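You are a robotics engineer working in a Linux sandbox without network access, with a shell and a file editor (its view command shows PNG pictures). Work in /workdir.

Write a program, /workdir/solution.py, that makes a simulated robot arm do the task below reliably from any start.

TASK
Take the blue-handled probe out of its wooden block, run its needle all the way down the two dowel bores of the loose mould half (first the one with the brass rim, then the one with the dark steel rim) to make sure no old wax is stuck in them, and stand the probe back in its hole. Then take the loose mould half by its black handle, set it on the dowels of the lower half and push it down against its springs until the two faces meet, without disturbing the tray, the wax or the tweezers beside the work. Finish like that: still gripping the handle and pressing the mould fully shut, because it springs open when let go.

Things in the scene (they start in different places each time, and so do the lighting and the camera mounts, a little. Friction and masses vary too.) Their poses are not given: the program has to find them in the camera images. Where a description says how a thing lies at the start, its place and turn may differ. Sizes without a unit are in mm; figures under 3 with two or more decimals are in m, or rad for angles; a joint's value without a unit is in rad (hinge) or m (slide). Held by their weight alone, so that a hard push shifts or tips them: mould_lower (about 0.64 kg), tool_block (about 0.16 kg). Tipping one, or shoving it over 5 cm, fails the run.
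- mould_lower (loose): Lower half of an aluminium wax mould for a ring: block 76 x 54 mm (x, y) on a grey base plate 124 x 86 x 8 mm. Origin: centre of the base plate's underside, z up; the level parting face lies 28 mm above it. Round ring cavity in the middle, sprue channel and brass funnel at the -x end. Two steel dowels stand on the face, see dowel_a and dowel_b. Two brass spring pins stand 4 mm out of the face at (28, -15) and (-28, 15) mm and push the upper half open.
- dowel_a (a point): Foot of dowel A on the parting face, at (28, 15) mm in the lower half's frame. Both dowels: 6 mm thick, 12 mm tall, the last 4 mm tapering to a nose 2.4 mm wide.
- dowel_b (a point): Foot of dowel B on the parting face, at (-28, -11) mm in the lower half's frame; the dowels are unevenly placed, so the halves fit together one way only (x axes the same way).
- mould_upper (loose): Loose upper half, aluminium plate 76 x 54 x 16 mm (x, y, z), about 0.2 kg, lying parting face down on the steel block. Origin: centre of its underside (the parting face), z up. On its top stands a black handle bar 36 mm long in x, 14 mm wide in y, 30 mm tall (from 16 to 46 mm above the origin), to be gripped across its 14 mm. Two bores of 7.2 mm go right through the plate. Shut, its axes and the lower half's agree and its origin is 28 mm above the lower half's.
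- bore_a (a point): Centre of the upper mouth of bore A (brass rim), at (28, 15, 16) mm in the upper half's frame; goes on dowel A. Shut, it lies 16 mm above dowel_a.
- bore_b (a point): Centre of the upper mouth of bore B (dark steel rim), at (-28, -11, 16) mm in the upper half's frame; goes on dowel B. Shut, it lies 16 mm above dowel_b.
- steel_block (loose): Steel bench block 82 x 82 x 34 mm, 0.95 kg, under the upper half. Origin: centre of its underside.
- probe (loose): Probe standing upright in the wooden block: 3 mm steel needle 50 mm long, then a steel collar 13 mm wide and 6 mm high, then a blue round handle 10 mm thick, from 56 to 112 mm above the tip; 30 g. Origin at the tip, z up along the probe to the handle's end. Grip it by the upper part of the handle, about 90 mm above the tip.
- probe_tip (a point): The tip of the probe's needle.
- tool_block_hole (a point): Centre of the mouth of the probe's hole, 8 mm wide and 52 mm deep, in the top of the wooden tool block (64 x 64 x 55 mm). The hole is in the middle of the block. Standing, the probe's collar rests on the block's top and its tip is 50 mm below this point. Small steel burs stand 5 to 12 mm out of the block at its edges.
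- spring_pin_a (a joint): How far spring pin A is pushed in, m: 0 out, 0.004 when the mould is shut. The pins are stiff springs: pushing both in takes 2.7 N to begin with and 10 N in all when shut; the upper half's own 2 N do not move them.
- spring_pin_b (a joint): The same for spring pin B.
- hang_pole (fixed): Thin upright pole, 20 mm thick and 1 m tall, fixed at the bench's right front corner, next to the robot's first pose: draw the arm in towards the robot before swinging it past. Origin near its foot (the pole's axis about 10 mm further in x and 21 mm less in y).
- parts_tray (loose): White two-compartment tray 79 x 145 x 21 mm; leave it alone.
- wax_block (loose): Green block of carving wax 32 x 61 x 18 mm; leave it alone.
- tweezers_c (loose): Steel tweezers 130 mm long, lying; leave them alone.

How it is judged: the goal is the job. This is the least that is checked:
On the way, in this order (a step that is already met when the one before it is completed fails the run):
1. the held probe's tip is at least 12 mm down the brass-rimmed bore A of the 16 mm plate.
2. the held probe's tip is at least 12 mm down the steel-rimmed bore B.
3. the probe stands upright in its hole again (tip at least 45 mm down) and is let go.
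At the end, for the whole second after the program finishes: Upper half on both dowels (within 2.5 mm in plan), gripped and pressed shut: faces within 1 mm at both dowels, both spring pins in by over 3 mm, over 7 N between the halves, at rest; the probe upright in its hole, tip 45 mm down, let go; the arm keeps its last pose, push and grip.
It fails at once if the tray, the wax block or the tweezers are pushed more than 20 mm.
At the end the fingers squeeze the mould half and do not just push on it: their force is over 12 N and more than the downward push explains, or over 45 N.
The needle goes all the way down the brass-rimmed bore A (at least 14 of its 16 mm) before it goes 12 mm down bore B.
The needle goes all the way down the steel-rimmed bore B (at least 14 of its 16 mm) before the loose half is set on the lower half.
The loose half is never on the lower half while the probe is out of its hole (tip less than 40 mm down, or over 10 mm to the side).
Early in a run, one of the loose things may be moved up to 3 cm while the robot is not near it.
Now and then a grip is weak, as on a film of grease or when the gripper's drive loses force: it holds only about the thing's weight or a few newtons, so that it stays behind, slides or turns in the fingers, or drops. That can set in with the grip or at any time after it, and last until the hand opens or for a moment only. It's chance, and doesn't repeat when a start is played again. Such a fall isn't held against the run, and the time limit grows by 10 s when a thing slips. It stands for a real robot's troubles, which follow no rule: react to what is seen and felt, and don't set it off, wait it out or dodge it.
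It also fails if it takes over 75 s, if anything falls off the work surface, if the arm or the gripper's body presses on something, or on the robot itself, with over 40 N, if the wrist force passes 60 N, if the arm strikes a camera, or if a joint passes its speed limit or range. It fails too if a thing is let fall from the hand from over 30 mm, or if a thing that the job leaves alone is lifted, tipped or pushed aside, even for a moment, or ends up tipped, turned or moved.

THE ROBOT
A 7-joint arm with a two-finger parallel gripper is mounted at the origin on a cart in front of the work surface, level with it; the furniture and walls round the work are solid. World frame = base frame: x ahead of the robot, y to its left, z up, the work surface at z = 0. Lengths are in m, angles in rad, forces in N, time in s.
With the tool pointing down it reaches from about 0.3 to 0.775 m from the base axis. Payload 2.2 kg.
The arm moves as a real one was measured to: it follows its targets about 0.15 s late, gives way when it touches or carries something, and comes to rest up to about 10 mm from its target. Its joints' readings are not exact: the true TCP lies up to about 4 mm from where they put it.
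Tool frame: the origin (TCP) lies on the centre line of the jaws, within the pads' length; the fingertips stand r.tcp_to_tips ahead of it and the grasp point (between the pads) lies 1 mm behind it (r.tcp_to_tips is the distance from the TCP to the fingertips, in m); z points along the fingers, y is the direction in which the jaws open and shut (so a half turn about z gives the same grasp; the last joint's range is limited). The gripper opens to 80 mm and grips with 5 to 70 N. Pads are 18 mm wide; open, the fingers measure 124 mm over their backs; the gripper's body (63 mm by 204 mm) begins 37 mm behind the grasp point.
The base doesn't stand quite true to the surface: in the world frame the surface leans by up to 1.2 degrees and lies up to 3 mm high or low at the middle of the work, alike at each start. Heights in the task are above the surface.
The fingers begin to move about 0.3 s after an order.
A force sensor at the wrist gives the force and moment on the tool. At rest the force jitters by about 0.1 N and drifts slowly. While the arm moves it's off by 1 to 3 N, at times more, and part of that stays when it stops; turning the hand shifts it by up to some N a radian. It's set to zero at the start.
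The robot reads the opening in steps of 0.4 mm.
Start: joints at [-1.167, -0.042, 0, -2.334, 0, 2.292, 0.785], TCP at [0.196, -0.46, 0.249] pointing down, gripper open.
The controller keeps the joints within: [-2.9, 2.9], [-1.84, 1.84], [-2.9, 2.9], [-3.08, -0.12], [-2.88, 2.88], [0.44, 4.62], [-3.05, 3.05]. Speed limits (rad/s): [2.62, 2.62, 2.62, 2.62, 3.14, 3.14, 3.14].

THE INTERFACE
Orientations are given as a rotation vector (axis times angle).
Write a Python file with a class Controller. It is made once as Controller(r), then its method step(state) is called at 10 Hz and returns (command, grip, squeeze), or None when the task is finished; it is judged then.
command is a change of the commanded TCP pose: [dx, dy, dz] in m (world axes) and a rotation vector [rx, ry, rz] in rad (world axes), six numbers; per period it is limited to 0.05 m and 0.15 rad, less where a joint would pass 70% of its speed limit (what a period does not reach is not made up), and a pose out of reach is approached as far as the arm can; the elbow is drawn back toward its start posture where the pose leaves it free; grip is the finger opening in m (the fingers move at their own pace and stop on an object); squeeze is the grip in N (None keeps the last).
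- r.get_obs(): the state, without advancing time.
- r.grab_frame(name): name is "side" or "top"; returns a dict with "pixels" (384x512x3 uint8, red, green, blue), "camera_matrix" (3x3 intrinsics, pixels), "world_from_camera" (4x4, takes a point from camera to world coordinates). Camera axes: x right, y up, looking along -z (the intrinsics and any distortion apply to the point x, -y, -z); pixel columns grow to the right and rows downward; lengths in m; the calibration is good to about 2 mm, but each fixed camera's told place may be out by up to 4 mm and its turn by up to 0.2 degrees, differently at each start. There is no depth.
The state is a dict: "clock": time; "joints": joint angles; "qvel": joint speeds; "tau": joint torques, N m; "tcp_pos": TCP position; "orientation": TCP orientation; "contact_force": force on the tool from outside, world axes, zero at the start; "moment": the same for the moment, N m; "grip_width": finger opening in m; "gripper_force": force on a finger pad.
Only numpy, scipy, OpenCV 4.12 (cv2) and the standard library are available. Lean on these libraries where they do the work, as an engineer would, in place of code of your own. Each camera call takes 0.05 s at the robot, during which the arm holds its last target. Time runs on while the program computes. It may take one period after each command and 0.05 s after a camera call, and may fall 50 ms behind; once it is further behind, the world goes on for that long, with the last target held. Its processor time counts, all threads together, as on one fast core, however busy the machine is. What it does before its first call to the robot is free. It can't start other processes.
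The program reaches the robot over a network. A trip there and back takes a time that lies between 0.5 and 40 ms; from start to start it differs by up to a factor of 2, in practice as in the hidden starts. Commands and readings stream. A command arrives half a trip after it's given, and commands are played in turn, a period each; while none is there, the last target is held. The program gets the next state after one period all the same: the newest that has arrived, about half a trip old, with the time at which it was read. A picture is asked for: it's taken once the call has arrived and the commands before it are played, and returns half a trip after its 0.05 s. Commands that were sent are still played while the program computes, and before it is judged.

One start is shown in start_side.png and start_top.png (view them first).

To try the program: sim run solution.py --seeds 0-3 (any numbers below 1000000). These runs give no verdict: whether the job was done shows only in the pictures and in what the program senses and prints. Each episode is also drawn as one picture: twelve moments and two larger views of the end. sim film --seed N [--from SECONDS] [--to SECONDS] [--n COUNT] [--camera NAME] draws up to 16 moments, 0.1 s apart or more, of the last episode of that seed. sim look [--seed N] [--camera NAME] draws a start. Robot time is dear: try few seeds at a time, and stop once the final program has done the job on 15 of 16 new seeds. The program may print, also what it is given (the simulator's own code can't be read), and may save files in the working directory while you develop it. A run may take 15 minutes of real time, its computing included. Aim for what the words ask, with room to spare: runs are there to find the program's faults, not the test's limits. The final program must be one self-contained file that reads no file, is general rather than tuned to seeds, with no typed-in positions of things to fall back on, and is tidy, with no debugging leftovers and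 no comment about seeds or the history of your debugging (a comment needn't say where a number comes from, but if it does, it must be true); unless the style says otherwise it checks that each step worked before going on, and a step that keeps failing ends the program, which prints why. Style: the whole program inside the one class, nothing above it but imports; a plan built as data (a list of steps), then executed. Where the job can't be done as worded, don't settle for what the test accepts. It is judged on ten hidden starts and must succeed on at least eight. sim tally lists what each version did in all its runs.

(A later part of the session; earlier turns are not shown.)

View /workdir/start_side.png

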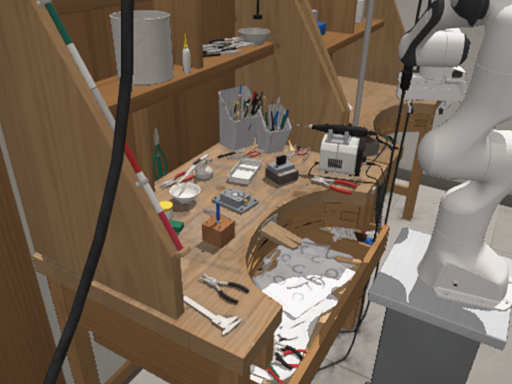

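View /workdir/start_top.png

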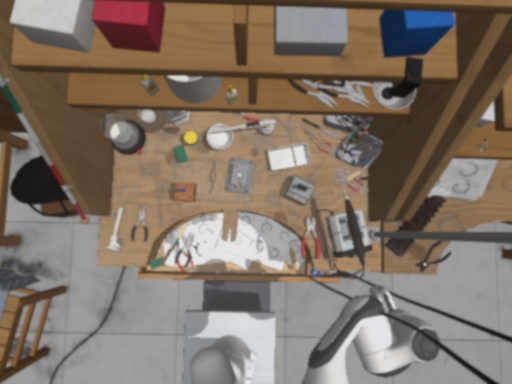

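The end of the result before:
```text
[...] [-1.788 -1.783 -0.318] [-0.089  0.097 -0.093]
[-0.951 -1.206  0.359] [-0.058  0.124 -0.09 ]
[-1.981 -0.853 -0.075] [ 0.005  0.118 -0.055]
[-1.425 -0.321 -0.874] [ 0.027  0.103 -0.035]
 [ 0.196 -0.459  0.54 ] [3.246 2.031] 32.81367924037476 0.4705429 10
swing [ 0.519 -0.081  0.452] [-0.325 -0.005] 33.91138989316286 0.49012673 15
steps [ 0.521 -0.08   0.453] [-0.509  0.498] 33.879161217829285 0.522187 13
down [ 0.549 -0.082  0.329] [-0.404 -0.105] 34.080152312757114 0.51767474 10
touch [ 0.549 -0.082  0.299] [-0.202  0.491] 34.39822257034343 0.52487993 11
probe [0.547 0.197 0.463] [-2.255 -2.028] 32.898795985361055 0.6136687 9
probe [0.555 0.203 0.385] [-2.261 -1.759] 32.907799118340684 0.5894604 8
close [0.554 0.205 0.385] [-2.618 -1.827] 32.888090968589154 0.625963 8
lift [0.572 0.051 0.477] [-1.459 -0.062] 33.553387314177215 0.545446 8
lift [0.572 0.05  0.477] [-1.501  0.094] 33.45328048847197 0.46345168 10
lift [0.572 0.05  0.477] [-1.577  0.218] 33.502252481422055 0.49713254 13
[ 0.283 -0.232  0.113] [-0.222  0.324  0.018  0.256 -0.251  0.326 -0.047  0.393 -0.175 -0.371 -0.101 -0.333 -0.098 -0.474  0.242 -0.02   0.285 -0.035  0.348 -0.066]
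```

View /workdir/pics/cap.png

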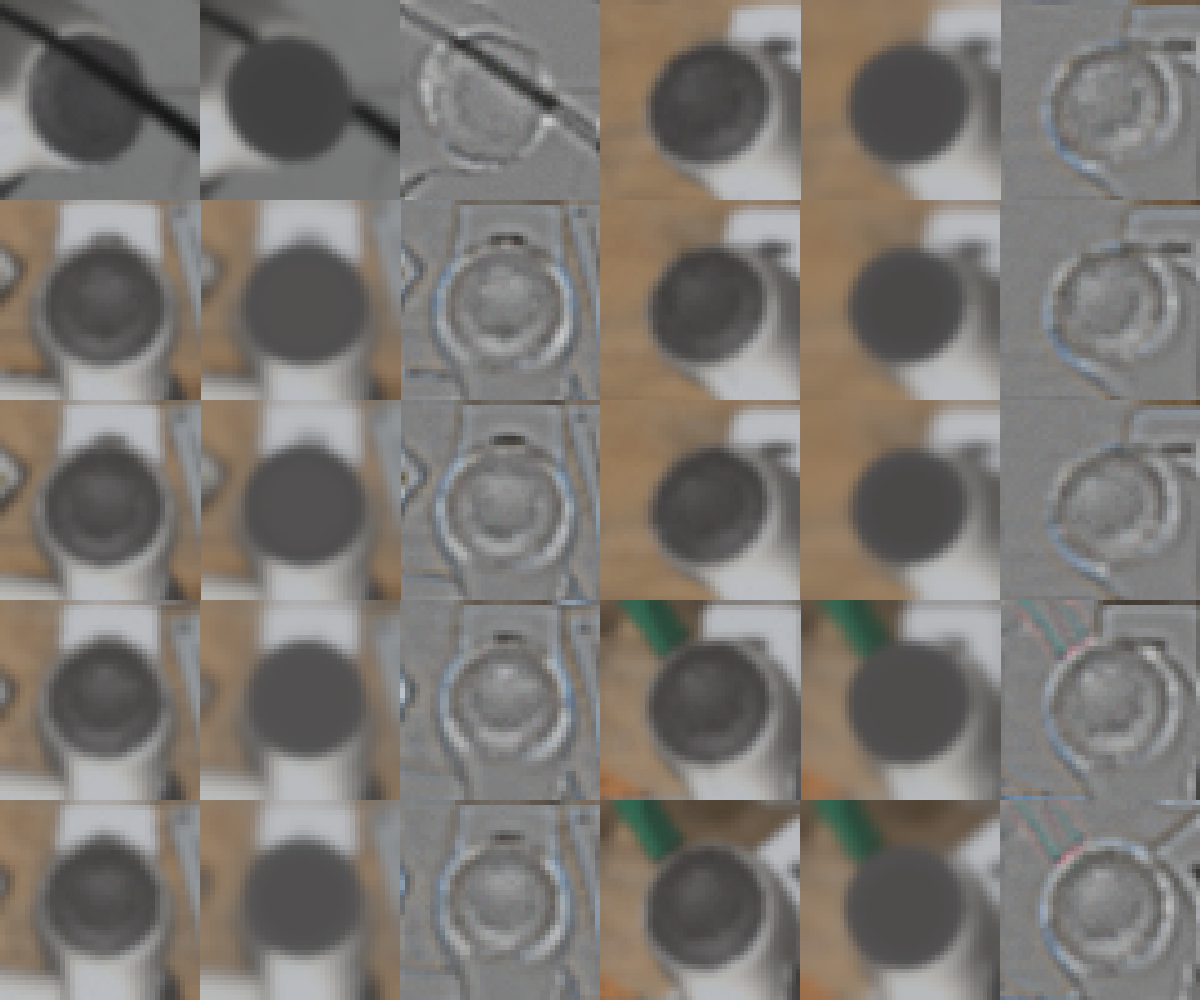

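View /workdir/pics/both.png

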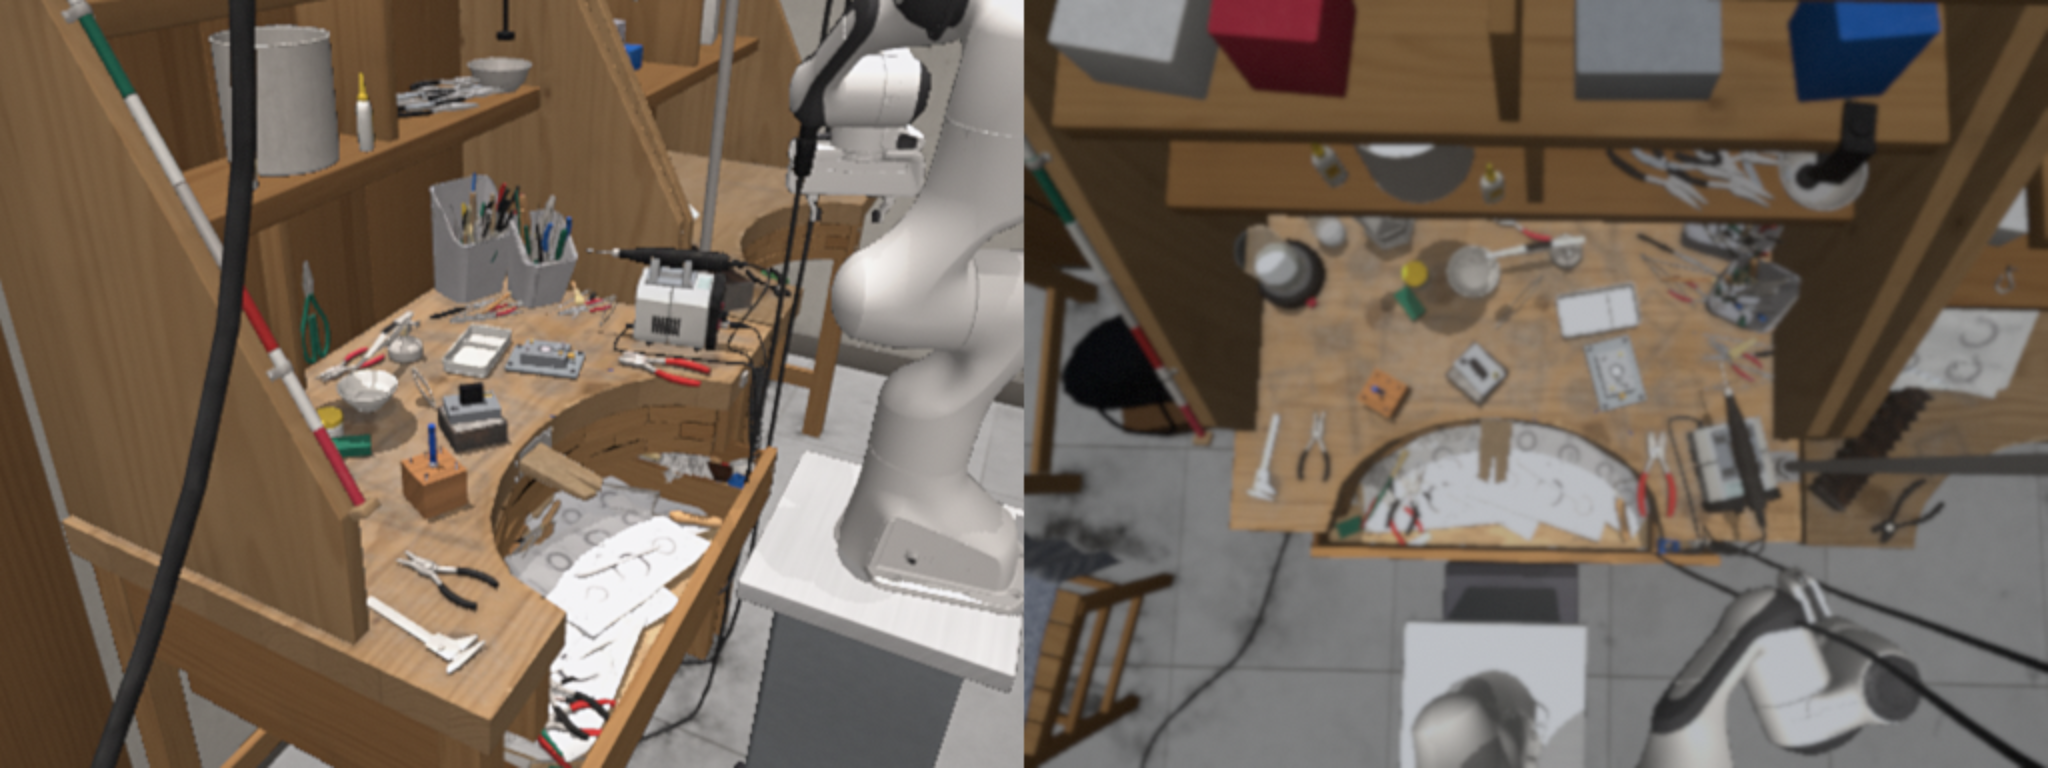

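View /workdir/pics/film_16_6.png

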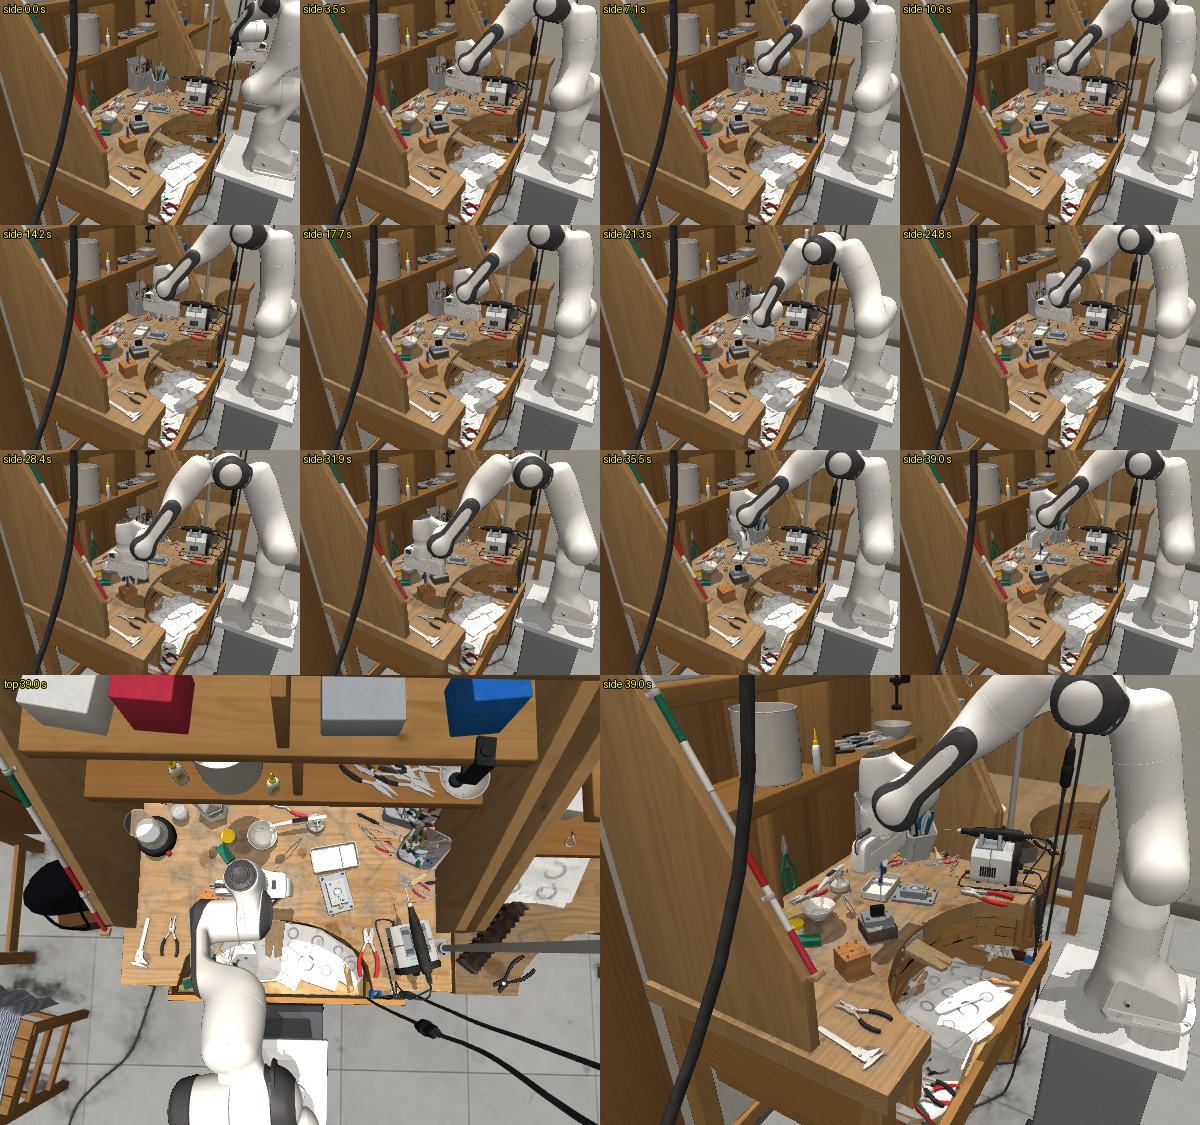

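```bash
cd /workdir; cat > solution.py <<'E'
import cv2
import numpy as np
from scipy.spatial.transform import Rotation


class Controller:
    """Clears the loose mould half's bores with the probe, then shuts the mould.

    Parts are located by fitting rendered models to the pictures. A Kalman filter joins these
    fits with what the hand touches, and so also learns the errors of the cameras and joints
    and the lean of the surface. Each step of the plan is a generator that yields once a period.
    Poses are 4x4 matrices. The "hand" frame is the tool frame turned over, so that z is up.
    """

    class Failed(Exception):
        """A step did not work; the plan goes on at step `resume` (default: the same step)."""

        def __init__(self, why, resume=None):
            super().__init__(why)
            self.resume = resume

    MAX_FAILURES = 4

    # The parts (m).
    BORES = {"A": (0.028, 0.015), "B": (-0.028, -0.011)}
    PLATE, STEEL, BLOCK, NEEDLE, FACE, DOWEL, PIN = 0.016, 0.034, 0.055, 0.050, 0.028, 0.012, 0.004
    GRIP_HEIGHT = {None: 0.0, "probe": 0.090, "upper": 0.031}
    GRIP_WIDTH = {"probe": 0.010, "upper": 0.014}
    WEIGHT = {None: 0.0, "probe": 0.3, "upper": 2.0}
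    MARKS = {"lower": np.array([[0.05, 0, 0.015], [-0.05, 0, 0.015]]),
             "upper": np.array([[0.03, 0, 0.016], [-0.03, 0, 0.016]]),
             "block": np.array([[0.03, 0, 0.055], [-0.03, 0, 0.055]])}

    # The arm: links as (a, d, twist in quarter turns), and its impedance and joint friction.
    LINKS = [(0, 0.333, 0), (0, 0, -1), (0, 0.316, 1), (0.0825, 0, 1), (-0.0825, 0.384, -1),
             (0, 0, 1), (0.088, 0, 1)]
    WRIST_TO_TCP, TCP_TO_CAP, TCP_TO_SENSOR = 0.2096, 0.288, 0.2096
    JOINT_STIFFNESS = np.diag([40.0, 30, 50, 25, 35, 25, 10])
    TOOL_STIFFNESS = np.diag([750.0, 750, 750, 15, 15, 15])
    FRICTION = np.array([0.7, 1.2, 0.7, 1.2, 0.9, 1.3, 0.33])
    SQUEEZE, PRESS = 65.0, 24.0

    # The filter's state: name -> prior standard deviations.
    PRIORS = {"top": [0.0025] * 3 + [0.002] * 3,       # camera shift and turn
              "side": [0.0025] * 3 + [0.002] * 3,
              "surface": [0.002, 0.012, 0.012],        # height and lean
              "joints": [0.002] * 7,                   # errors of the readings
              "lower": [0.05, 0.05, 0.5, 0.0001],      # x, y, turn, height above the surface
              "upper": [0.05, 0.05, 0.5, 0.0002],
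              "block": [0.05, 0.05, 0.5, 0.0001],
              "held": [0.0] * 6}                       # shift and turn in the fingers

    BLUR = {"top": 1.0, "side": 0.55}
    GAMMA, SUBPIXELS = 1.8, 5

    def __init__(self, r):
        cv2.setNumThreads(1)
        self.r = r
        self.models = self.build_models()
        ends = np.cumsum([len(s) for s in self.PRIORS.values()])
        self.at = {k: np.arange(e - len(s), e) for (k, s), e in zip(self.PRIORS.items(), ends)}
        self.x = np.zeros(ends[-1])
        self.cov = np.diag(np.concatenate(list(self.PRIORS.values())) ** 2)
        self.frames, self.backdrop, self.seen, self.beside = {}, None, {}, {}
        self.held, self.probe_in_block, self.cleared = None, True, set()
        self.opening, self.push, self.touching = 0.08, 0.0, False
        self.forces = []
        self.sense(r.get_obs())
        self.target = self.reading.copy()
        self.aim = self.reading.copy()
        self.past_aims = [self.aim] * 5
        self.trim = np.zeros(3)
        self.plan = [
            ("find the parts", self.find_parts, ()),
            ("swing to the bench", self.swing_in, ()),
            ("take the probe", self.take_probe, ()),
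            ("clear bore A", self.clear_bore, ("A",)),
            ("clear bore B", self.clear_bore, ("B",)),
            ("stand the probe back", self.return_probe, ()),
            ("take the loose half", self.take_half, ()),
            ("set it on the dowels", self.set_half, ()),
            ("press the mould shut", self.press_shut, ()),
        ]
        self.runner = self.execute()

    def step(self, state):
        self.sense(state)
        if next(self.runner, "finished") == "finished":
            return None
        return self.servo(), self.opening, self.SQUEEZE

    def execute(self):
        names = [name for name, _, _ in self.plan]
        failures = dict.fromkeys(names, 0)
        index = 0
        while index < len(self.plan):
            name, action, arguments = self.plan[index]
            try:
                yield from action(*arguments)
                self.say(f"{name}: done")
                index += 1
            except self.Failed as failure:
                failures[name] += 1
                self.say(f"{name}: {failure}")
                if failures[name] >= self.MAX_FAILURES:
                    self.say(f"giving up: '{name}' failed {failures[name]} times")
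                    return
                index = names.index(failure.resume or name)

    def say(self, text):
        print(f"{self.state['clock']:5.1f} s  {text}")

    # ------------------------------------------------------------------ the steps

    def find_parts(self):
        yield
        self.snap("top", "side")
        for name in ("lower", "block", "upper"):
            self.find(name, self.STEEL if name == "upper" else 0.0)
        self.backdrop = self.frames["side"]["pixels"]

    def swing_in(self):
        """Draws the hand in, then swings it round inside the pole."""
        start = np.arctan2(self.aim[1, 3], self.aim[0, 3])
        end = self.lookout()
        arc = [self.pose(0.37 * np.cos(a), 0.37 * np.sin(a), self.aim[2, 3], yaw)
               for a, yaw in zip(np.linspace(start, 0, 5)[1:4],
                                 np.linspace(self.yaw(self.aim), self.yaw(end), 5)[1:4])]
        yield from self.move(*arc, end, speed=0.35)

    def take_probe(self):
        yield from self.survey()
        if not self.probe_stands():
            raise self.Failed("the probe is not in its block")
        grasp = lambda: self.hole(np.pi / 2) @ self.pose(z=self.GRIP_HEIGHT["probe"])
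        yield from self.move(self.raised(grasp(), 0.06))
        yield from self.move(grasp(), speed=0.1)
        yield from self.settle()
        yield from self.grip("probe", 0.0)
        self.loosen("block", [0.0007, 0.0007, 0.01, 0])
        self.fuse_seat(lambda x: self.hole(0, x), (0.0013, 0.0013, 0.0003), 0.012)
        self.probe_in_block = False
        yield from self.move(self.raised(self.aim, self.NEEDLE + 0.045), speed=0.12)
        yield from self.wait(1)

    def clear_bore(self, bore):
        if bore in self.cleared:
            return
        seat = lambda x=None: self.turned(self.part("upper", x) @ self.pose(*self.BORES[bore]), 1.1)
        yield from self.carry(seat, self.PLATE + 0.042)
        self.snap("side", "top")
        self.see_cap()
        self.refresh("upper")
        self.see_held()
        yield from self.insert(seat, self.PLATE, 0.0)
        self.cleared.add(bore)
        self.loosen("upper", [0.0003, 0.0003, 0.005, 0])
        yield from self.move(self.raised(self.aim, self.PLATE + 0.042), speed=0.1)

    def return_probe(self):
        seat = lambda x=None: self.hole(np.pi / 2, x)
        yield from self.carry(seat, self.NEEDLE + 0.035)
        self.snap("side")
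        self.see_held()
        yield from self.insert(seat, self.NEEDLE, 0.0)
        yield from self.release(0.06)
        self.probe_in_block = True

    def take_half(self):
        self.loosen("upper", [0.001, 0.001, 0.02, 0])
        self.forget("upper")
        yield from self.survey()
        if not self.probe_stands():
            raise self.Failed("the probe is not in its block")
        flip = self.choose_flip()
        grasp = self.part("upper") @ self.pose(z=self.GRIP_HEIGHT["upper"], yaw=flip)
        self.opening = 0.05
        yield from self.move(self.raised(grasp, 0.07))
        yield from self.move(grasp, speed=0.1)
        yield from self.settle()
        yield from self.grip("upper", flip)
        self.fuse_grasp_of_half()
        yield from self.move(self.raised(self.aim, 0.02), speed=0.08)

    def set_half(self):
        yield from self.carry(self.shut, self.DOWEL + 0.015)
        self.snap("side", "top")
        self.see_cap()
        self.see_held()
        yield from self.insert(self.shut, self.DOWEL, self.PIN)

    def press_shut(self):
        for period in range(25):
            self.push = min(self.push + 4.0, self.PRESS)
            self.aim = self.raised(self.aim, self.hand()[2, 3] - self.aim[2, 3] - 0.0005)
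            yield from self.wait(1)

    # ------------------------------------------------------------------ skills

    def lookout(self):
        """A hand pose near the tool block from which both cameras see all the parts."""
        return self.pose(0.38, 0.6 * self.part("block")[1, 3], 0.18, np.pi / 2)

    def survey(self):
        self.opening = 0.08
        yield from self.move(self.lookout())
        yield from self.settle(0.002)
        self.snap("side", "top")
        self.see_cap()
        for name in ("lower", "upper", "block"):
            if not self.refresh(name):
                self.find(name, self.x[self.at[name][3]])
        self.backdrop = self.frames["side"]["pixels"]

    def choose_flip(self):
        """Which way round to grip the handle: the one that keeps the last joint in range."""
        def cost(flip):
            a, b = (self.last_joint(self.part(name) @ self.pose(yaw=flip))
                    for name in ("upper", "lower"))
            beyond = max(abs(a), abs(b), 2.85) - 2.85
            return 50 * beyond + abs(a - self.state["joints"][6]) + abs(a - b)
        return min((0.0, np.pi), key=cost)

    def grip(self, name, flip):
        self.opening = 0.0
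        for period in range(16):
            yield
            if period > 3 and (self.state["gripper_force"] > 0.8 * self.SQUEEZE
                               or self.state["grip_width"] < 0.003):
                break
        yield
        self.held = name
        self.reset("held", [0, 0, 0, 0, 0, flip], [0.008, 0.0002, 0.008, 0.003, 0.05, 0.004])
        self.check_grip()

    def check_grip(self):
        name = self.held
        if name and self.state["grip_width"] < self.GRIP_WIDTH[name] - 0.004:
            self.held, self.push, self.touching, self.opening = None, 0.0, False, 0.08
            raise self.Failed("the fingers are empty",
                              "take the probe" if name == "probe" else "take the loose half")

    def release(self, rise):
        self.held, self.push, self.opening = None, 0.0, 0.05
        self.aim = self.hand()
        for _ in range(12):
            yield
            if self.state["grip_width"] > 0.025:
                break
        self.touching = False
        yield from self.move(self.raised(self.aim, rise), speed=0.15)

    def carry(self, seat, height):
        """Brings the held thing to `height` above its seat, travelling at the higher level."""
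        goal = self.raised(self.hand_for(seat()), height)
        level = max(goal[2, 3], self.aim[2, 3])
        if np.linalg.norm(goal[:2, 3] - self.aim[:2, 3]) > 0.08 and self.held == "probe":
            level = max(level, 0.205)
        yield from self.move(*[self.raised(T, level - T[2, 3]) for T in (self.aim, goal)], goal,
                             speed=0.22)
        yield from self.settle(0.001)

    def insert(self, seat, mouth, stop):
        """Lowers the held thing until it is stopped `stop` above its seat.

        Being stopped at the height `mouth` is a miss; the nearest untried spot is then tried.
        """
        missed = []
        for _ in range(9):
            above = self.raised(self.hand_for(seat()), mouth + (0.005 if missed else 0.009))
            above[:2, 3] += self.untried(missed, above)
            yield from self.move(above, speed=0.08)
            yield from self.settle()
            self.rest = np.mean(self.forces[-3:], axis=0)
            felt = yield from self.feel(self.hand_for(seat())[2, 3] + stop - 0.007, seat, mouth)
            self.snap("side")
            self.see_held()
            height = self.held_pose()[2, 3] - seat()[2, 3]
            if felt and height < stop + 0.45 * min(mouth - stop, 0.016):
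                self.fuse_seat(lambda x: self.raised(seat(x), stop), (0.0013, 0.0013, 0.0004 + stop / 8))
                return
            self.say(f"missed, stopped {height * 1e3:.1f} mm above the seat")
            if felt and abs(height - mouth) < 0.006:
                self.fuse_seat(lambda x: self.raised(seat(x), mouth), (0.05, 0.05, 0.0005))
            missed.append(self.reading[:2, 3].copy())
            self.touching = False
            yield from self.move(self.raised(self.aim, max(mouth - height, 0) + 0.006), speed=0.08)
        raise self.Failed("could not find the way in")

    def untried(self, missed, goal):
        """The smallest sideways offset of `goal` that keeps clear of the missed spots."""
        grid = np.mgrid[-20:21, -20:21].reshape(2, -1).T * 0.0005
        spots = grid + goal[:2, 3] + (self.reading - self.hand())[:2, 3]
        cost = np.linalg.norm(grid, axis=1)
        for spot in missed:
            cost[np.linalg.norm(spots - spot, axis=1) < 0.0028] = np.inf
        return grid[cost.argmin()]

    def feel(self, floor, seat, mouth):
        """Moves down until something pushes back, or to the height `floor`."""
        fast_above = self.hand_for(seat())[2, 3] + np.array([0.012, mouth - 0.008])
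        lingered = 0
        while lingered < 4:
            inside = fast_above[0] < self.aim[2, 3] < fast_above[1]
            fall = min(0.004 if inside else 0.0018, self.aim[2, 3] - floor)
            lingered += fall < 1e-6
            self.aim = self.raised(self.aim, -fall)
            yield from self.wait(1)
            if self.forces[-1][2] - self.rest[2] > 3.0:
                self.touching = True
                self.aim = self.raised(self.aim, self.hand()[2, 3] - self.aim[2, 3] - 0.001)
                yield from self.wait(1)
                return True
        return False

    # ------------------------------------------------------------------ motion

    def wait(self, periods):
        for _ in range(periods):
            yield
            self.check_grip()

    def move(self, *waypoints, speed=0.3):
        """Moves the aim through the waypoints, with rounded corners and gentle ends."""
        points, last = [self.coordinates(self.aim)], self.coordinates(self.aim)
        for waypoint in waypoints:
            goal = self.coordinates(waypoint)
            periods = 10 * max(np.linalg.norm((goal - last)[:3]) / speed,
                               np.linalg.norm((goal - last)[3:]) / 1.25)
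            if periods > 0.01:
                points += list(np.linspace(last, goal, int(np.ceil(periods)) + 1)[1:])
            last = goal
        window = min(4, len(points) - 1)
        if not window:
            return
        points = np.array([points[0]] * (window - 1) + points[1:] + [last] * (window - 1))
        for i in range(len(points) - window + 1):
            self.aim = self.pose(*points[i:i + window].mean(axis=0))
            yield from self.wait(1)

    def settle(self, tolerance=0.0006):
        """Waits, for a second at most, until the working point has come to its aim."""
        for period in range(10):
            yield from self.wait(1)
            error = self.working_error(self.aim)
            if (period >= 1 and np.linalg.norm(error * [1, 1, 0.4]) < tolerance
                    and np.linalg.norm(self.jacobian[:3] @ self.state["qvel"]) < 8 * tolerance):
                return

    def working_error(self, aim):
        point = [0, 0, -self.GRIP_HEIGHT[self.held], 1]
        return ((aim - self.hand()) @ point)[:3]

    def servo(self):
        """The command that brings the hand to its aim, making up for friction and load."""
        inverse = np.linalg.pinv(self.jacobian)
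        elbow_drift = -0.2 * self.state["joints"][2] * (np.eye(7) - inverse @ self.jacobian)[:, 2]
        wanted = inverse @ self.difference(self.aim, self.hand()) + elbow_drift
        wrench = inverse.T @ (self.FRICTION * np.clip(wanted / 0.0025, -1, 1))
        wrench[2] += self.WEIGHT[self.held] - self.push
        give = np.linalg.solve(self.TOOL_STIFFNESS + inverse.T @ self.JOINT_STIFFNESS @ inverse, wrench)

        self.past_aims = self.past_aims[1:] + [self.aim]
        slow = np.linalg.norm(self.difference(self.aim, self.past_aims[0])[:3]) < 0.012
        if slow and not self.touching:
            error = np.clip(self.working_error(self.past_aims[2]), -0.002, 0.002)
            self.trim = np.clip(self.trim + [0.15, 0.15, 0.05] * error, -0.006, 0.006)
        give[:3] += self.trim

        goal = self.shifted(self.aim, give - self.jacobian @ self.x[self.at["joints"]])
        command = self.difference(goal, self.target)
        command[:3] /= max(1.0, np.linalg.norm(command[:3]) / 0.048)
        command[3:] /= max(1.0, np.linalg.norm(command[3:]) / 0.145)
        self.target = self.shifted(self.target, command)
        return command

    def sense(self, state):
        self.state = state
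        self.forces = self.forces[-9:] + [np.r_[state["contact_force"], state["moment"]]]
        T, origins, axes = np.eye(4), [], []
        for (a, d, twist), angle in zip(self.LINKS, state["joints"]):
            T = T @ self.pose(x=a, roll=twist * np.pi / 2) @ self.pose(z=d, yaw=angle)
            origins.append(T[:3, 3])
            axes.append(T[:3, 2])
        self.origins, self.axes = np.array(origins), np.array(axes)
        self.reading = self.shifted(self.pose(roll=np.pi), np.r_[state["tcp_pos"], 0, 0, 0])
        self.reading[:3, :3] = (Rotation.from_rotvec(state["orientation"]).as_matrix()
                                @ self.reading[:3, :3])
        self.jacobian = np.vstack([np.cross(self.axes, state["tcp_pos"] - self.origins).T,
                                   self.axes.T])

    # ------------------------------------------------------------------ geometry

    @staticmethod
    def pose(x=0.0, y=0.0, z=0.0, yaw=0.0, roll=0.0, pitch=0.0):
        T = np.eye(4)
        c, s = np.cos(yaw), np.sin(yaw)
        T[:2, :2] = [[c, -s], [s, c]]
        if roll or pitch:
            T[:3, :3] = cv2.Rodrigues(np.array([roll, pitch, 0.0]))[0] @ T[:3, :3]
        T[:3, 3] = x, y, z
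        return T

    @staticmethod
    def shifted(T, twist):
        """T moved and turned about its own origin, in world axes."""
        T = T.copy()
        T[:3, 3] += twist[:3]
        T[:3, :3] = cv2.Rodrigues(np.asarray(twist[3:], float))[0] @ T[:3, :3]
        return T

    @staticmethod
    def difference(A, B):
        return np.r_[A[:3, 3] - B[:3, 3], Rotation.from_matrix(A[:3, :3] @ B[:3, :3].T).as_rotvec()]

    @staticmethod
    def yaw(T):
        return np.arctan2(T[1, 0], T[0, 0])

    @staticmethod
    def apply(T, points):
        return np.asarray(points) @ T[:3, :3].T + T[:3, 3]

    def raised(self, T, height):
        return self.pose(z=height) @ T

    def turned(self, T, yaw):
        return T @ self.pose(yaw=yaw - self.yaw(T))

    def last_joint(self, T):
        """The last joint's angle with the hand at T."""
        return (np.arctan2(T[1, 3], T[0, 3]) - self.yaw(T) + 1.25 * np.pi) % (2 * np.pi) - np.pi

    def coordinates(self, T):
        """The arguments of pose() for T, with the yaw unwrapped to suit the last joint."""
        yaw = np.arctan2(T[1, 3], T[0, 3]) + np.pi / 4 - self.last_joint(T)
        lean = Rotation.from_matrix(T[:3, :3] @ self.pose(yaw=-yaw)[:3, :3]).as_rotvec()
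        return np.r_[T[:3, 3], yaw + lean[2], lean[:2]]

    # ------------------------------------------------------------------ the estimate

    def value(self, name, x=None):
        return (self.x if x is None else x)[self.at[name]]

    def surface(self, x=None):
        z, roll, pitch = self.value("surface", x)
        return self.pose(x=0.6, z=z, roll=roll, pitch=pitch) @ self.pose(x=-0.6)

    def part(self, name, x=None):
        px, py, yaw, height = self.value(name, x)
        return self.surface(x) @ self.pose(px, py, height, yaw)

    def hole(self, yaw, x=None):
        """The pose of the probe standing in its hole."""
        return self.turned(self.part("block", x) @ self.pose(z=self.BLOCK - self.NEEDLE), yaw)

    def shut(self, x=None):
        """The pose of the loose half with the mould shut."""
        return self.part("lower", x) @ self.pose(z=self.FACE)

    def hand(self, x=None):
        return self.shifted(self.reading, self.jacobian @ self.value("joints", x))

    def in_hand(self, x=None):
        px, py, pz, roll, pitch, yaw = self.value("held", x)
        return self.pose(px, py, pz, yaw, roll, pitch) @ self.pose(z=-self.GRIP_HEIGHT[self.held])

    def held_pose(self, x=None):
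        return self.hand(x) @ self.in_hand(x)

    def hand_for(self, pose):
        return pose @ np.linalg.inv(self.in_hand())

    def reset(self, name, values, sigmas):
        i = self.at[name]
        self.x[i] = values
        self.cov[i, :] = self.cov[:, i] = 0
        self.loosen(name, sigmas)

    def loosen(self, name, sigmas):
        self.cov[self.at[name], self.at[name]] += np.square(sigmas)

    def forget(self, name):
        self.seen = {key: marks for key, marks in self.seen.items() if key[0] != name}

    def fuse(self, residual, sigmas, gate=np.inf):
        """Kalman update for residual(x) = 0. Refused if it is over `gate` deviations off."""
        x = self.x
        for iteration in range(2):
            r = residual(x)
            H = np.array([residual(x + step) - r for step in np.eye(len(x)) * 1e-5]).T / 1e-5
            S = H @ self.cov @ H.T + np.diag(np.square(sigmas) * np.ones(len(r)))
            if not iteration and r @ np.linalg.solve(S, r) > gate ** 2:
                return False
            gain = np.linalg.solve(S, H @ self.cov).T
            previous, x = x, self.x - gain @ (r + H @ (self.x - x))
            if np.abs(x - previous).max() < 0.03:
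                break
        self.x = x
        self.cov = self.cov - gain @ S @ gain.T
        return True

    def fuse_seat(self, seat, sigmas, lean=1.0):
        """Uses the fact that the held thing is at seat(x)."""
        def residual(x):
            offset = self.held_pose(x) - seat(x)
            return np.r_[offset[:3, 3], offset[:2, 2]]
        self.fuse(residual, np.r_[sigmas, lean, lean])

    def fuse_grasp_of_half(self):
        """The jaws centre and square the handle; along it, its place and pitch stay as they were."""
        def residual(x):
            relative = np.linalg.inv(self.part("upper", x)) @ self.held_pose(x)
            return np.r_[(relative @ [0, 0, self.GRIP_HEIGHT["upper"], 1])[0], relative[2, 3], relative[0, 2]]
        self.fuse(residual, [0.0003, 0.0003, 0.003])

    # ------------------------------------------------------------------ seeing

    def snap(self, *cameras):
        for camera in cameras:
            self.frames[camera] = self.r.grab_frame(camera)
        self.sense(self.r.get_obs())

    def project(self, camera, points, x=None):
        frame = self.frames[camera]
        T = self.shifted(frame["world_from_camera"], self.value(camera, x))
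        rays = ((points - T[:3, 3]) @ T[:3, :3] * [1, -1, -1]) @ frame["camera_matrix"].T
        return rays[..., :2] / rays[..., 2:]

    def arm_mask(self, camera):
        """The pixels that the arm may cover."""
        mask = np.zeros(self.frames[camera]["pixels"].shape[:2], np.uint8)
        hand, joint = self.hand(), self.origins
        aside = 0.075 * self.axes[5]
        for a, b, radius in ((joint[1], joint[3], 0.09), (joint[3], joint[5], 0.06),
                             (joint[3] - aside / 2, joint[5] - aside, 0.05),
                             (joint[5] + aside / 4, joint[5] - aside, 0.055),
                             (*self.apply(hand, [[0, 0, 0.11], [0, 0, 0.27]]), 0.05)):
            ball = np.vstack([np.eye(3), -np.eye(3), np.mgrid[-1:2:2, -1:2:2, -1:2:2].reshape(3, -1).T * 0.58])
            self.fill(mask, self.project(camera, np.vstack([a + radius * ball, b + radius * ball])))
        fingers = self.state["grip_width"] / 2
        for x, y, low, high in ((0.032, 0.103, 0.037, 0.1), (0.011, fingers + 0.013, -0.009, 0.04)):
            corners = [[i * x, j * y, z] for i in (-1, 1) for j in (-1, 1) for z in (low, high)]
            self.fill(mask, self.project(camera, self.apply(hand, corners)))
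        return mask

    @staticmethod
    def fill(image, points, value=1):
        hull = cv2.convexHull(np.rint(points * 16).astype(np.int32))
        cv2.fillConvexPoly(image, hull, value, cv2.LINE_8, 4)

    def scene(self, name, height, p):
        """The models that show where a part is: p is its x, y, turn, then those of its companion."""
        surface = self.surface()
        parts = [(name, surface @ self.pose(p[0], p[1], height, p[2]))]
        if len(p) == 6:
            parts.insert(0, ("steel", surface @ self.pose(p[0] + p[3], p[1] + p[4], 0, p[2] + p[5])))
        elif len(p) == 5 and self.probe_in_block:
            parts.append(("head", surface @ self.pose(p[0] + p[3], p[1] + p[4], self.BLOCK - self.NEEDLE)))
        return parts

    def fit_part(self, name, camera, height, p, reach, iterations=10):
        """Matches a part within `reach` pixels of p, then refines. Returns p and a score."""
        p = np.array(p, float)
        place = lambda p: self.scene(name, height, p)
        p[:2] += self.match(camera, place(p), reach, np.eye(3)[:2])
        steps = np.array([0.001, 0.001, 0.025] * 2)[:len(p)]
        return self.fit(camera, place, p, steps, iterations)[:2]

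    def find(self, name, height):
        """Searches the whole bench for a part."""
        tries = []
        for px, py, yaw in self.candidates(name, height):
            if name == "block":
                starts = [[px, py, yaw, 0, 0]]
            elif name == "upper" and height > self.STEEL / 2:
                starts = [[px, py, yaw + flip, side * np.sin(yaw), -side * np.cos(yaw), 0]
                          for flip in (0, np.pi) for side in (-0.009, 0.009)]
            else:
                starts = [[px, py, yaw + flip] for flip in (0, np.pi)]
            tries += [self.fit_part(name, "top", height, p, 5, 4) for p in starts]
            if max(score for _, score in tries) > 0.65:
                break
        p, _ = max(tries, key=lambda t: t[1])
        self.reset(name, [*p[:3], height], self.PRIORS[name])
        self.beside[name] = p[3:]
        self.forget(name)
        if not self.refresh(name):
            raise self.Failed(f"cannot find the {name}")

    def refresh(self, name):
        """Looks at a part in the latest pictures and follows it if it has moved."""
        found = False
        for camera, good in (("top", 0.45), ("side", 0.45)):
            marks = lambda x: self.project(camera, self.apply(self.part(name, x), self.MARKS[name]), x)
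            u, v = np.rint(marks(self.x).mean(axis=0)).astype(int)
            if self.arm_mask(camera)[v - 12:v + 13, u - 12:u + 13].mean() > 0.2:
                continue
            *p, height = self.value(name)
            p, score = self.fit_part(name, camera, height, np.r_[p, self.beside[name]], 7 if found else 12)
            if score < good:
                continue
            pixels = marks(self.with_value(name, np.r_[p[:3], height]))
            earlier = self.seen.get((name, camera))
            change = np.inf if earlier is None else np.abs(pixels - earlier).max()
            if change > 0.7:
                if earlier is not None:
                    self.say(f"the {name} has moved")
                    self.loosen(name, np.array([0.004, 0.004, 0.05, 0]) * change)
                    self.forget(name)
                if not self.fuse(lambda x: (marks(x) - pixels).ravel(), 0.25, gate=6):
                    continue
                self.seen[name, camera] = pixels
                if not found:
                    self.beside[name] = p[3:]
            found = True
        return found

    def with_value(self, name, values):
        x = self.x.copy()
        x[self.at[name]] = values
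        return x

    def probe_stands(self):
        """Whether the top camera sees blue where the standing probe's handle should be."""
        axis = self.apply(self.hole(0), [[0, 0, z] for z in np.linspace(0.085, 0.112, 5)])
        u, v = np.rint(self.project("top", axis)).astype(int).T
        return self.blueness("top")[v.min() - 2:v.max() + 3, u.min() - 2:u.max() + 3].max() > 0.15

    def blueness(self, camera):
        pixels = self.frames[camera]["pixels"].astype(np.float32) + 10
        return np.log(pixels[..., 2] / pixels[..., :2].max(axis=2))

    def see_cap(self):
        """Ties the arm to the top camera by the round cap on its wrist."""
        cap = lambda x: self.hand(x) @ self.pose(z=self.TCP_TO_CAP)
        place = lambda p: [("cap", self.pose(*p) @ cap(self.x))]
        p = self.match("top", place([0, 0]), 7, np.eye(3)[:2])
        p, score, _ = self.fit("top", place, p, np.full(2, 0.001), 10, masked=False)
        pixel = self.project("top", place(p)[0][1][:3, 3])
        if score > 0.35:
            self.fuse(lambda x: self.project("top", cap(x)[:3, 3], x) - pixel, 0.45, gate=4)

    def see_held(self):
        """Measures with the side camera where the held thing is."""
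        name, start = self.held, self.held_pose()
        sight = start[:3, 3] - self.frames["side"]["world_from_camera"][:3, 3]
        ahead = sight * [1, 1, 0] / np.linalg.norm(sight[:2])
        axes = np.array([np.cross(ahead, [0, 0, 1]), [0, 0, 1]])
        if name == "probe":
            pivot, turn, step = self.pose(z=0.056), ahead, 0.02
            marks, sigmas = [[0, 0, 0.005], [0, 0, 0.056]], [0.4, 5.0, 0.2, 0.35]
        else:
            pivot, turn, step = np.eye(4), np.array([0, 0, 1.0]), 0.03
            marks, sigmas = self.MARKS["upper"], [0.3] * 4
        moved = lambda p: self.shifted(start @ pivot, np.r_[p[:2] @ axes, p[2] * turn]) @ np.linalg.inv(pivot)
        place = lambda p: [(name, moved(p))]
        p, score, _ = self.fit("side", place, np.zeros(3), np.array([0.0008, 0.001, step]), 15,
                               backdrop=self.backdrop)
        pixels = self.project("side", self.apply(moved(p), marks))
        residual = lambda x: (self.project("side", self.apply(self.held_pose(x), marks), x) - pixels).ravel()
        if score > 0.3:
            self.fuse(residual, sigmas, gate=5)

    # ------------------------------------------------------------------ image processing

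    @staticmethod
    def build_models():
        """Each model is a list of (convex face, colour), in drawing order. Sizes in mm."""
        def box(lx, ly, z0, z1, side, top=None, bevel=0):
            ring = np.array([[1, 1], [-1, 1], [-1, -1], [1, -1]])
            low, high = (np.c_[ring * [lx / 2 - b, ly / 2 - b], [z] * 4] for z, b in ((z0, 0), (z1, bevel)))
            sides = [(np.array([low[i - 1], low[i], high[i], high[i - 1]]), side) for i in range(4)]
            return sides + ([(high, top)] if top else [])

        def rod(x, y, diameter, colour, *heights):
            a = np.linspace(0, 2 * np.pi, 20, endpoint=False)
            ring = np.c_[np.cos(a), np.sin(a)] * diameter / 2 + [x, y]
            return [(np.vstack([np.c_[ring, [z] * len(a)] for z in heights]), colour)]

        alu, shade, dark, black = (160,) * 3, (100,) * 3, (65,) * 3, (35, 33, 32)
        brass, blue = (200, 150, 70), (25, 55, 130)
        screws = [rod(x, y, 8, dark, 8, 11)[0] for x in (-53, 53) for y in (-33, 33)]
        sprue = [(np.array([[-38, -2, 28], [-10, -2, 28], [-10, 2, 28], [-38, 2, 28]]), shade)]
        head = rod(0, 0, 13, (130, 130, 135), 50, 56) + rod(0, 0, 10, blue, 56, 112)
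        models = {
            "lower": box(124, 86, 0, 8, (90,) * 3, (148, 150, 150)) + screws + box(76, 54, 8, 28, shade, alu)
            + sprue + rod(0, 0, 24, shade, 28) + rod(0, 0, 17, (200, 198, 195), 28)
            + rod(28, 15, 5.5, shade, 28, 38) + rod(-28, -11, 5.5, shade, 28, 38)
            + rod(28, -15, 6, brass, 28, 32) + rod(-28, 15, 6, brass, 28, 32)
            + rod(-44, 0, 7, dark, 8, 22) + rod(-44, 0, 11, brass, 23, 31),
            "steel": box(82, 82, 0, 30.5, (65, 58, 54)) + box(82, 82, 30.5, 34, (85, 78, 72), (165, 155, 145), 3.5),
            "upper": box(76, 54, 0, 16, shade, alu) + rod(28, 15, 12, brass, 16) + rod(28, 15, 7.2, shade, 16)
            + rod(-28, -11, 12, (90,) * 3, 16) + rod(-28, -11, 7.2, shade, 16) + box(36, 14, 16, 46, black, black),
            "block": box(64, 64, 0, 55, (105, 62, 38), (180, 110, 65)),
            "head": head + rod(0, 0, 10, (50, 100, 220), 112),
            "probe": rod(0, 0, 3, (110,) * 3, 0, 50) + head,
            "cap": rod(0, 0, 86, (150,) * 3, -18) + rod(0, 0, 68, (80, 78, 78), 0) + rod(0, 0, 44, (85, 82, 82), 3),
        }
        return {name: (np.vstack([face for face, _ in faces]) / 1000,
                       np.cumsum([len(face) for face, _ in faces])[:-1],
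                       np.float32([colour for _, colour in faces])) for name, faces in models.items()}

    def window(self, camera, parts, margin):
        """The corners of the box of pixels round the parts."""
        uv = np.vstack([self.project(camera, self.apply(T, self.models[name][0])) for name, T in parts])
        size = np.array(self.frames[camera]["pixels"].shape[1::-1])
        return (np.clip(uv.min(axis=0).astype(int) - margin, 16, size - 24),
                np.clip(uv.max(axis=0).astype(int) + margin + 2, 24, size - 16))

    def paint(self, camera, parts, low, high):
        """A finely sampled picture of the parts' face numbers, 0 for the background."""
        labels = np.zeros((high - low)[::-1] * self.SUBPIXELS, np.uint8)
        label = 0
        for name, T in parts:
            points, splits, _ = self.models[name]
            uv = (self.project(camera, self.apply(T, points)) - low + 0.5) * self.SUBPIXELS - 0.5
            for face in np.split(uv.astype(np.float32), splits):
                label += 1
                if len(face) > 4 or cv2.contourArea(face, True) < 0:
                    self.fill(labels, face, label)
        return labels

    def shade(self, camera, labels, colours):
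        size = np.array(labels.shape[::-1]) // self.SUBPIXELS
        image = cv2.resize(colours.take(labels, axis=0), size, interpolation=cv2.INTER_AREA)
        return self.blur(image, self.BLUR[camera])

    @staticmethod
    def blur(image, sigma):
        return cv2.GaussianBlur(image, (0, 0), sigma)

    def match(self, camera, parts, reach, axes):
        """Template matching: how far along the two `axes` the parts are from where they are placed."""
        def detail(image):
            image = np.log(image.astype(np.float32) + 30)
            return image - 0.9 * self.blur(image, 2.5)
        low, high = self.window(camera, parts, 3)
        labels = self.paint(camera, parts, low, high)
        wood = np.float32([165, 128, 92])
        template = self.shade(camera, labels, np.vstack([wood] + [self.models[n][2] for n, _ in parts]))
        mask = cv2.dilate(cv2.resize((labels > 0).astype(np.uint8), high - low), np.ones((3, 3), np.uint8))
        image = self.frames[camera]["pixels"][low[1] - reach:high[1] + reach, low[0] - reach:high[0] + reach]
        scores = cv2.matchTemplate(detail(image), detail(template), cv2.TM_CCOEFF_NORMED, mask=mask)
        shift = np.array(cv2.minMaxLoc(scores)[3]) - reach
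        origin = parts[-1][1][:3, 3]
        per_metre = (self.project(camera, origin + 0.01 * axes) - self.project(camera, origin)).T / 0.01
        return np.linalg.solve(per_metre, shift)

    def fit(self, camera, place, p, steps, iterations, backdrop=None, masked=True):
        """Adjusts p until the rendering of place(p) agrees with the picture.

        The faces' colours and the background are estimated along the way, and the comparison is
        high-passed and robust, so that light, shadows and clutter matter little. Returns p, a
        score (1 is a perfect fit) and the faces' colours.
        """
        low, high = self.window(camera, place(p), 6)
        crop = np.s_[low[1]:high[1], low[0]:high[0]]
        linear = lambda pixels: ((pixels.astype(np.float32) + 1) / 160) ** self.GAMMA
        image = linear(self.frames[camera]["pixels"][crop])
        behind = np.ones_like(image) if backdrop is None else linear(backdrop[crop]) + 0.03
        usable = 1 - self.arm_mask(camera)[crop] if masked else 1
        nominal = linear(np.vstack([self.models[name][2] for name, _ in place(p)]))
        faces = len(nominal)
        mix = np.float32([[0.33, 0.33, 0.33], [1, 0, -1], [-0.7, 1.4, -0.7]]).T

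        def features(a):
            a = 2 * np.log(np.maximum(a, 1e-4) ** (1 / self.GAMMA) + 1) @ mix
            return a - 0.8 * self.blur(a, 2.0)

        def spread(a):
            return self.blur(a, 1.0) + 1e-3 * self.blur(a, 4.0)

        observed = features(image)
        height, width = image.shape[:2]
        pixel = np.arange(height * width).reshape(height, width).repeat(self.SUBPIXELS, 0).repeat(self.SUBPIXELS, 1)
        weight = np.ones((height, width), np.float32) * usable
        for _ in range(iterations):
            labels = self.paint(camera, place(p), low, high)
            cover = np.bincount((pixel * (faces + 1) + labels).ravel(), minlength=height * width * (faces + 1))
            cover = self.blur(np.float32(cover.reshape(height, width, -1) / self.SUBPIXELS ** 2), self.BLUR[camera])
            outside = np.float32(cover[..., :1] > 0.96)
            background = behind * spread(image * outside) / (spread(behind * outside) + 1e-12)
            A = cover[..., 1:].reshape(-1, faces)
            weighted = A.T * weight.ravel()
            normal, sums = weighted @ A, weighted @ (image - cover[..., :1] * background).reshape(-1, 3)
            light = sums.sum(axis=0) / ((normal @ nominal).sum(axis=0) + 1e-9)
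            colours = np.linalg.solve(normal + 2 * np.eye(faces), sums + 2 * nominal * light)
            table = np.float32(np.vstack([[0, 0, 0, 1], np.c_[colours, np.zeros(faces)]]))

            def render(q):
                layer = self.shade(camera, self.paint(camera, place(q), low, high), table)
                return features(layer[..., :3] + layer[..., 3:] * background)

            residual = observed - render(p)
            inside = (1 - outside[..., 0]) * usable
            weight = inside / (1 + np.square(residual / 0.045).sum(axis=2))
            J = np.stack([render(p + d) - render(p - d) for d in np.diag(steps)], axis=-1) / 2
            weighted = (J * weight[..., None, None]).reshape(-1, len(p)).T
            change = np.linalg.solve(weighted @ J.reshape(-1, len(p)) + 1e-3 * np.eye(len(p)),
                                     weighted @ residual.ravel())
            p = p + np.clip(1.5 * change, -3, 3) * steps
            if np.abs(change).max() < 0.04:
                break
        inside = inside > 0
        if not inside.any():
            return p, 0.0, colours
        loss = lambda a: np.log1p(np.square(a / 0.06).sum(axis=1)).sum()
        return p, 1 - loss(residual[inside]) / loss(observed[inside] - observed[inside].mean(axis=0)), colours

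    def candidates(self, name, height):
        """The likeliest places and turns of a part, from a plan view of the bench within reach."""
        cell = 0.004
        X, Y = np.mgrid[0.42:0.84:cell, -0.42:0.46:cell]
        z = height + {"lower": 0.012, "upper": 0.018, "block": self.BLOCK}[name]
        uv = np.float32(self.project("top", np.dstack([X, Y, np.full_like(X, z)])))
        plan = np.log(np.float32(cv2.remap(self.frames["top"]["pixels"], uv, None, cv2.INTER_LINEAR)) + 5)
        light, red = plan.mean(axis=2), plan[..., 0] - plan[..., 1]
        warm = plan[..., 0] - plan[..., 2]
        warm = np.minimum(warm, np.median(warm))
        u, v = np.mgrid[-21:22, -21:22] * cell * 1000
        turns = np.radians(np.arange(0, 90 if name == "block" else 180, 7.5))
        scores = []
        for turn in turns:
            a, b = u * np.cos(turn) + v * np.sin(turn), v * np.cos(turn) - u * np.sin(turn)

            def mean(image, outer, inner=(-9, -9)):
                shape = lambda lx, ly: np.clip(np.minimum(lx / 2 - abs(a), ly / 2 - abs(b)) / 4 + 0.5, 0, 1)
                kernel = shape(*outer) - shape(*inner)
                return cv2.filter2D(image, -1, np.float32(kernel / kernel.sum()))

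            if name == "lower":     # a grey plate, not as bright as the tray
                glare = np.maximum(mean(light, (124, 86)) - np.median(light) - 0.25, 0)
                scores.append(mean(warm, (140, 102), (124, 86)) - mean(warm, (124, 86), (100, 62))
                              - mean(warm, (124, 86)) - 0.5 * glare)
            elif name == "upper":   # a dark bar on a grey plate
                scores.append(0.5 * (mean(light, (64, 44), (46, 24)) - mean(light, (36, 14)))
                              - 2 * mean(warm, (76, 54)))
            else:                   # a square, redder than the bench
                scores.append(2 * mean(red, (64, 64)) - mean(red, (80, 80), (64, 64)))
        best, turn = np.max(scores, axis=0), turns[np.argmax(scores, axis=0)]
        best[(X < 0.48) | (Y < -0.33) | (np.hypot(X, Y) > 0.775)] = -np.inf
        for _ in range(3):
            i = np.unravel_index(best.argmax(), best.shape)
            yield X[i], Y[i], turn[i]
            best[np.hypot(X - X[i], Y - Y[i]) < 0.05] = -np.inf
E
cat > dev/hook.py <<'E'


import pickle as _pk, os as _os, time as _tm
_Base = Controller
class Controller(_Base):
    def __init__(s, r):
        s._log=[];s._ev=[];s._n=len([f for f in _os.listdir('/workdir/data') if f.startswith('run')])
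        np.set_printoptions(precision=2,suppress=True,linewidth=200)
        super().__init__(r);print('log',s._n)
    def _dump(s):
        _pk.dump((s._log,s._ev),open(f'/workdir/data/run{s._n}.pkl','wb'))
    def step(s,st):
        try:o=super().step(st)
        except Exception:
            s._dump();raise
        s._log.append(dict(st=st,aim=s.aim.copy(),hand=s.hand(),err=s.working_error(s.aim),trim=s.trim.copy(),held=s.held,push=s.push,touch=s.touching,x=s.x.copy(),rest=getattr(s,'rest',None)))
        if o is None or st['clock']>74 and len(s._log)%10==0:
            s._dump();print('surface',s.value('surface')*1e3,'joints',s.value('joints')*1e3,'held',s.value('held')*1e3)
        return o
    def snap(s,*c):
        super().snap(*c)
        s._ev.append({k:(v.copy() if isinstance(v,(np.ndarray,dict)) else v) for k,v in vars(s).items() if k in('frames','x','cov','state','held','backdrop','seen','beside','probe_in_block','aim')})
    def fit(s,cam,place,p,steps,it,*a,**k):
        o=super().fit(cam,place,p,steps,it,*a,**k)
        s._last=(cam,place(p)[-1][0],round(float(o[1]),2),o[0])
        if it>4 and o[1]<.45:print('        low fit',*s._last)
        return o
    def fuse(s,res,sig,gate=np.inf):
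        import sys
        r=res(s.x);who=sys._getframe(1).f_code.co_name;ok=super().fuse(res,sig,gate);k=1e3 if who.startswith('fuse') else 1
        print('       %.1f'%s.state['clock'],'#%d'%(len(s._ev)-1),who,s._last[:3] if k==1 else '',r*k,'->',res(s.x)*k if ok else 'REFUSED');return ok
E
cat > dev/go.sh <<'E'
cat solution.py dev/hook.py > dev/dbg.py; sim run dev/dbg.py --seeds $1
E
cat > dev/off.py <<'E'
import sys,pickle,time;sys.path.insert(0,'.')
from solution import *
np.set_printoptions(precision=2,suppress=True,linewidth=200)
st=pickle.load(open('data/exp1.pkl','rb'))[0][0][1]
class R:
    def __init__(s,d):s.d=d
    def get_obs(s):return st
    def grab_frame(s,c):return s.d[c][0]
if __name__=='__main__':
  for k in range(15):
    c=Controller(R(pickle.load(open(f'data/g{k}.pkl','rb'))));t=time.process_time()
    list(c.find_parts());print(k,round(time.process_time()-t,2),*[c.value(n)[:3]*[1e3,1e3,57.3] for n in('lower','upper','block')],c.value('surface')*1e3,len(c.seen),c.probe_stands())
E
python3 dev/off.py
```

```text
0 1.06 [574.18  88.99 342.88] [ 563.95 -163.32  344.42] [548.19 310.34  90.69] [0.55 9.6  1.36] 6 True
1 1.21 [593.05 137.72 340.53] [612.54  -9.92 272.13] [543.09 294.28  20.85] [-1.35  5.97 -0.94] 6 True
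2 1.32 [ 602.1  -115.87  339.81] [613.    38.95 259.63] [552.94 257.16  11.32] [-0.86 11.84 -3.69] 6 True
3 1.26 [561.53  64.45   9.85] [660.05 -75.   118.29] [580.94 285.7   13.88] [ 0.06  2.02 -2.23] 6 True
4 1.14 [616.99 -95.    -1.06] [592.08  42.14  74.38] [574.92 361.63  13.11] [-0.38  8.25 -0.39] 5 True
5 1.44 [ 623.08 -128.83    6.87] [590.46 133.51  59.33] [619.35 349.75  90.09] [-0.09  8.75  0.08] 5 True
6 1.36 [ 597.82 -203.73   15.69] [593.99  38.95 223.  ] [549.41 206.18  61.58] [-0.23  8.51 -2.2 ] 6 True
7 1.39 [573.02  57.06  13.54] [ 566.93 -158.58  289.89] [595.73 251.63  82.28] [-0.27  6.82 -2.99] 6 True
8 1.48 [598.03  89.49  14.61] [672.1  -97.27 300.39] [568.31 205.3   86.85] [0.65 4.28 0.72] 5 True
9 1.81 [ 635.51 -116.44   11.21] [625.06  92.41 202.02] [542.   236.65  79.36] [-1.36  9.56  0.35] 6 True
10 1.27 [595.2   83.81  -0.92] [609.45 -94.4  311.22] [565.99 286.14   2.03] [-0.85  8.78 -2.8 ] 6 True
11 1.59 [ 604.27 -131.68   15.96] [550.18 132.88 107.9 ] [644.69 227.12  87.33] [0.31 1.72 0.65] 4 True
12 1.35 [616.93 -76.2  345.27] [ 558.34 -223.41  303.12] [629.19 299.12  23.13] [-0.26  1.44 -1.4 ] 5 True
13 1.31 [562.62  81.54 342.87] [690.09 -59.62 230.52] [632.06 265.75  25.43] [-0.28  3.13 -0.16] 5 True
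14 1.22 [ 597.91 -146.42   14.53] [605.88  84.17 261.23] [627.06 323.13  74.42] [ 0.13 12.56  0.05] 5 True
```

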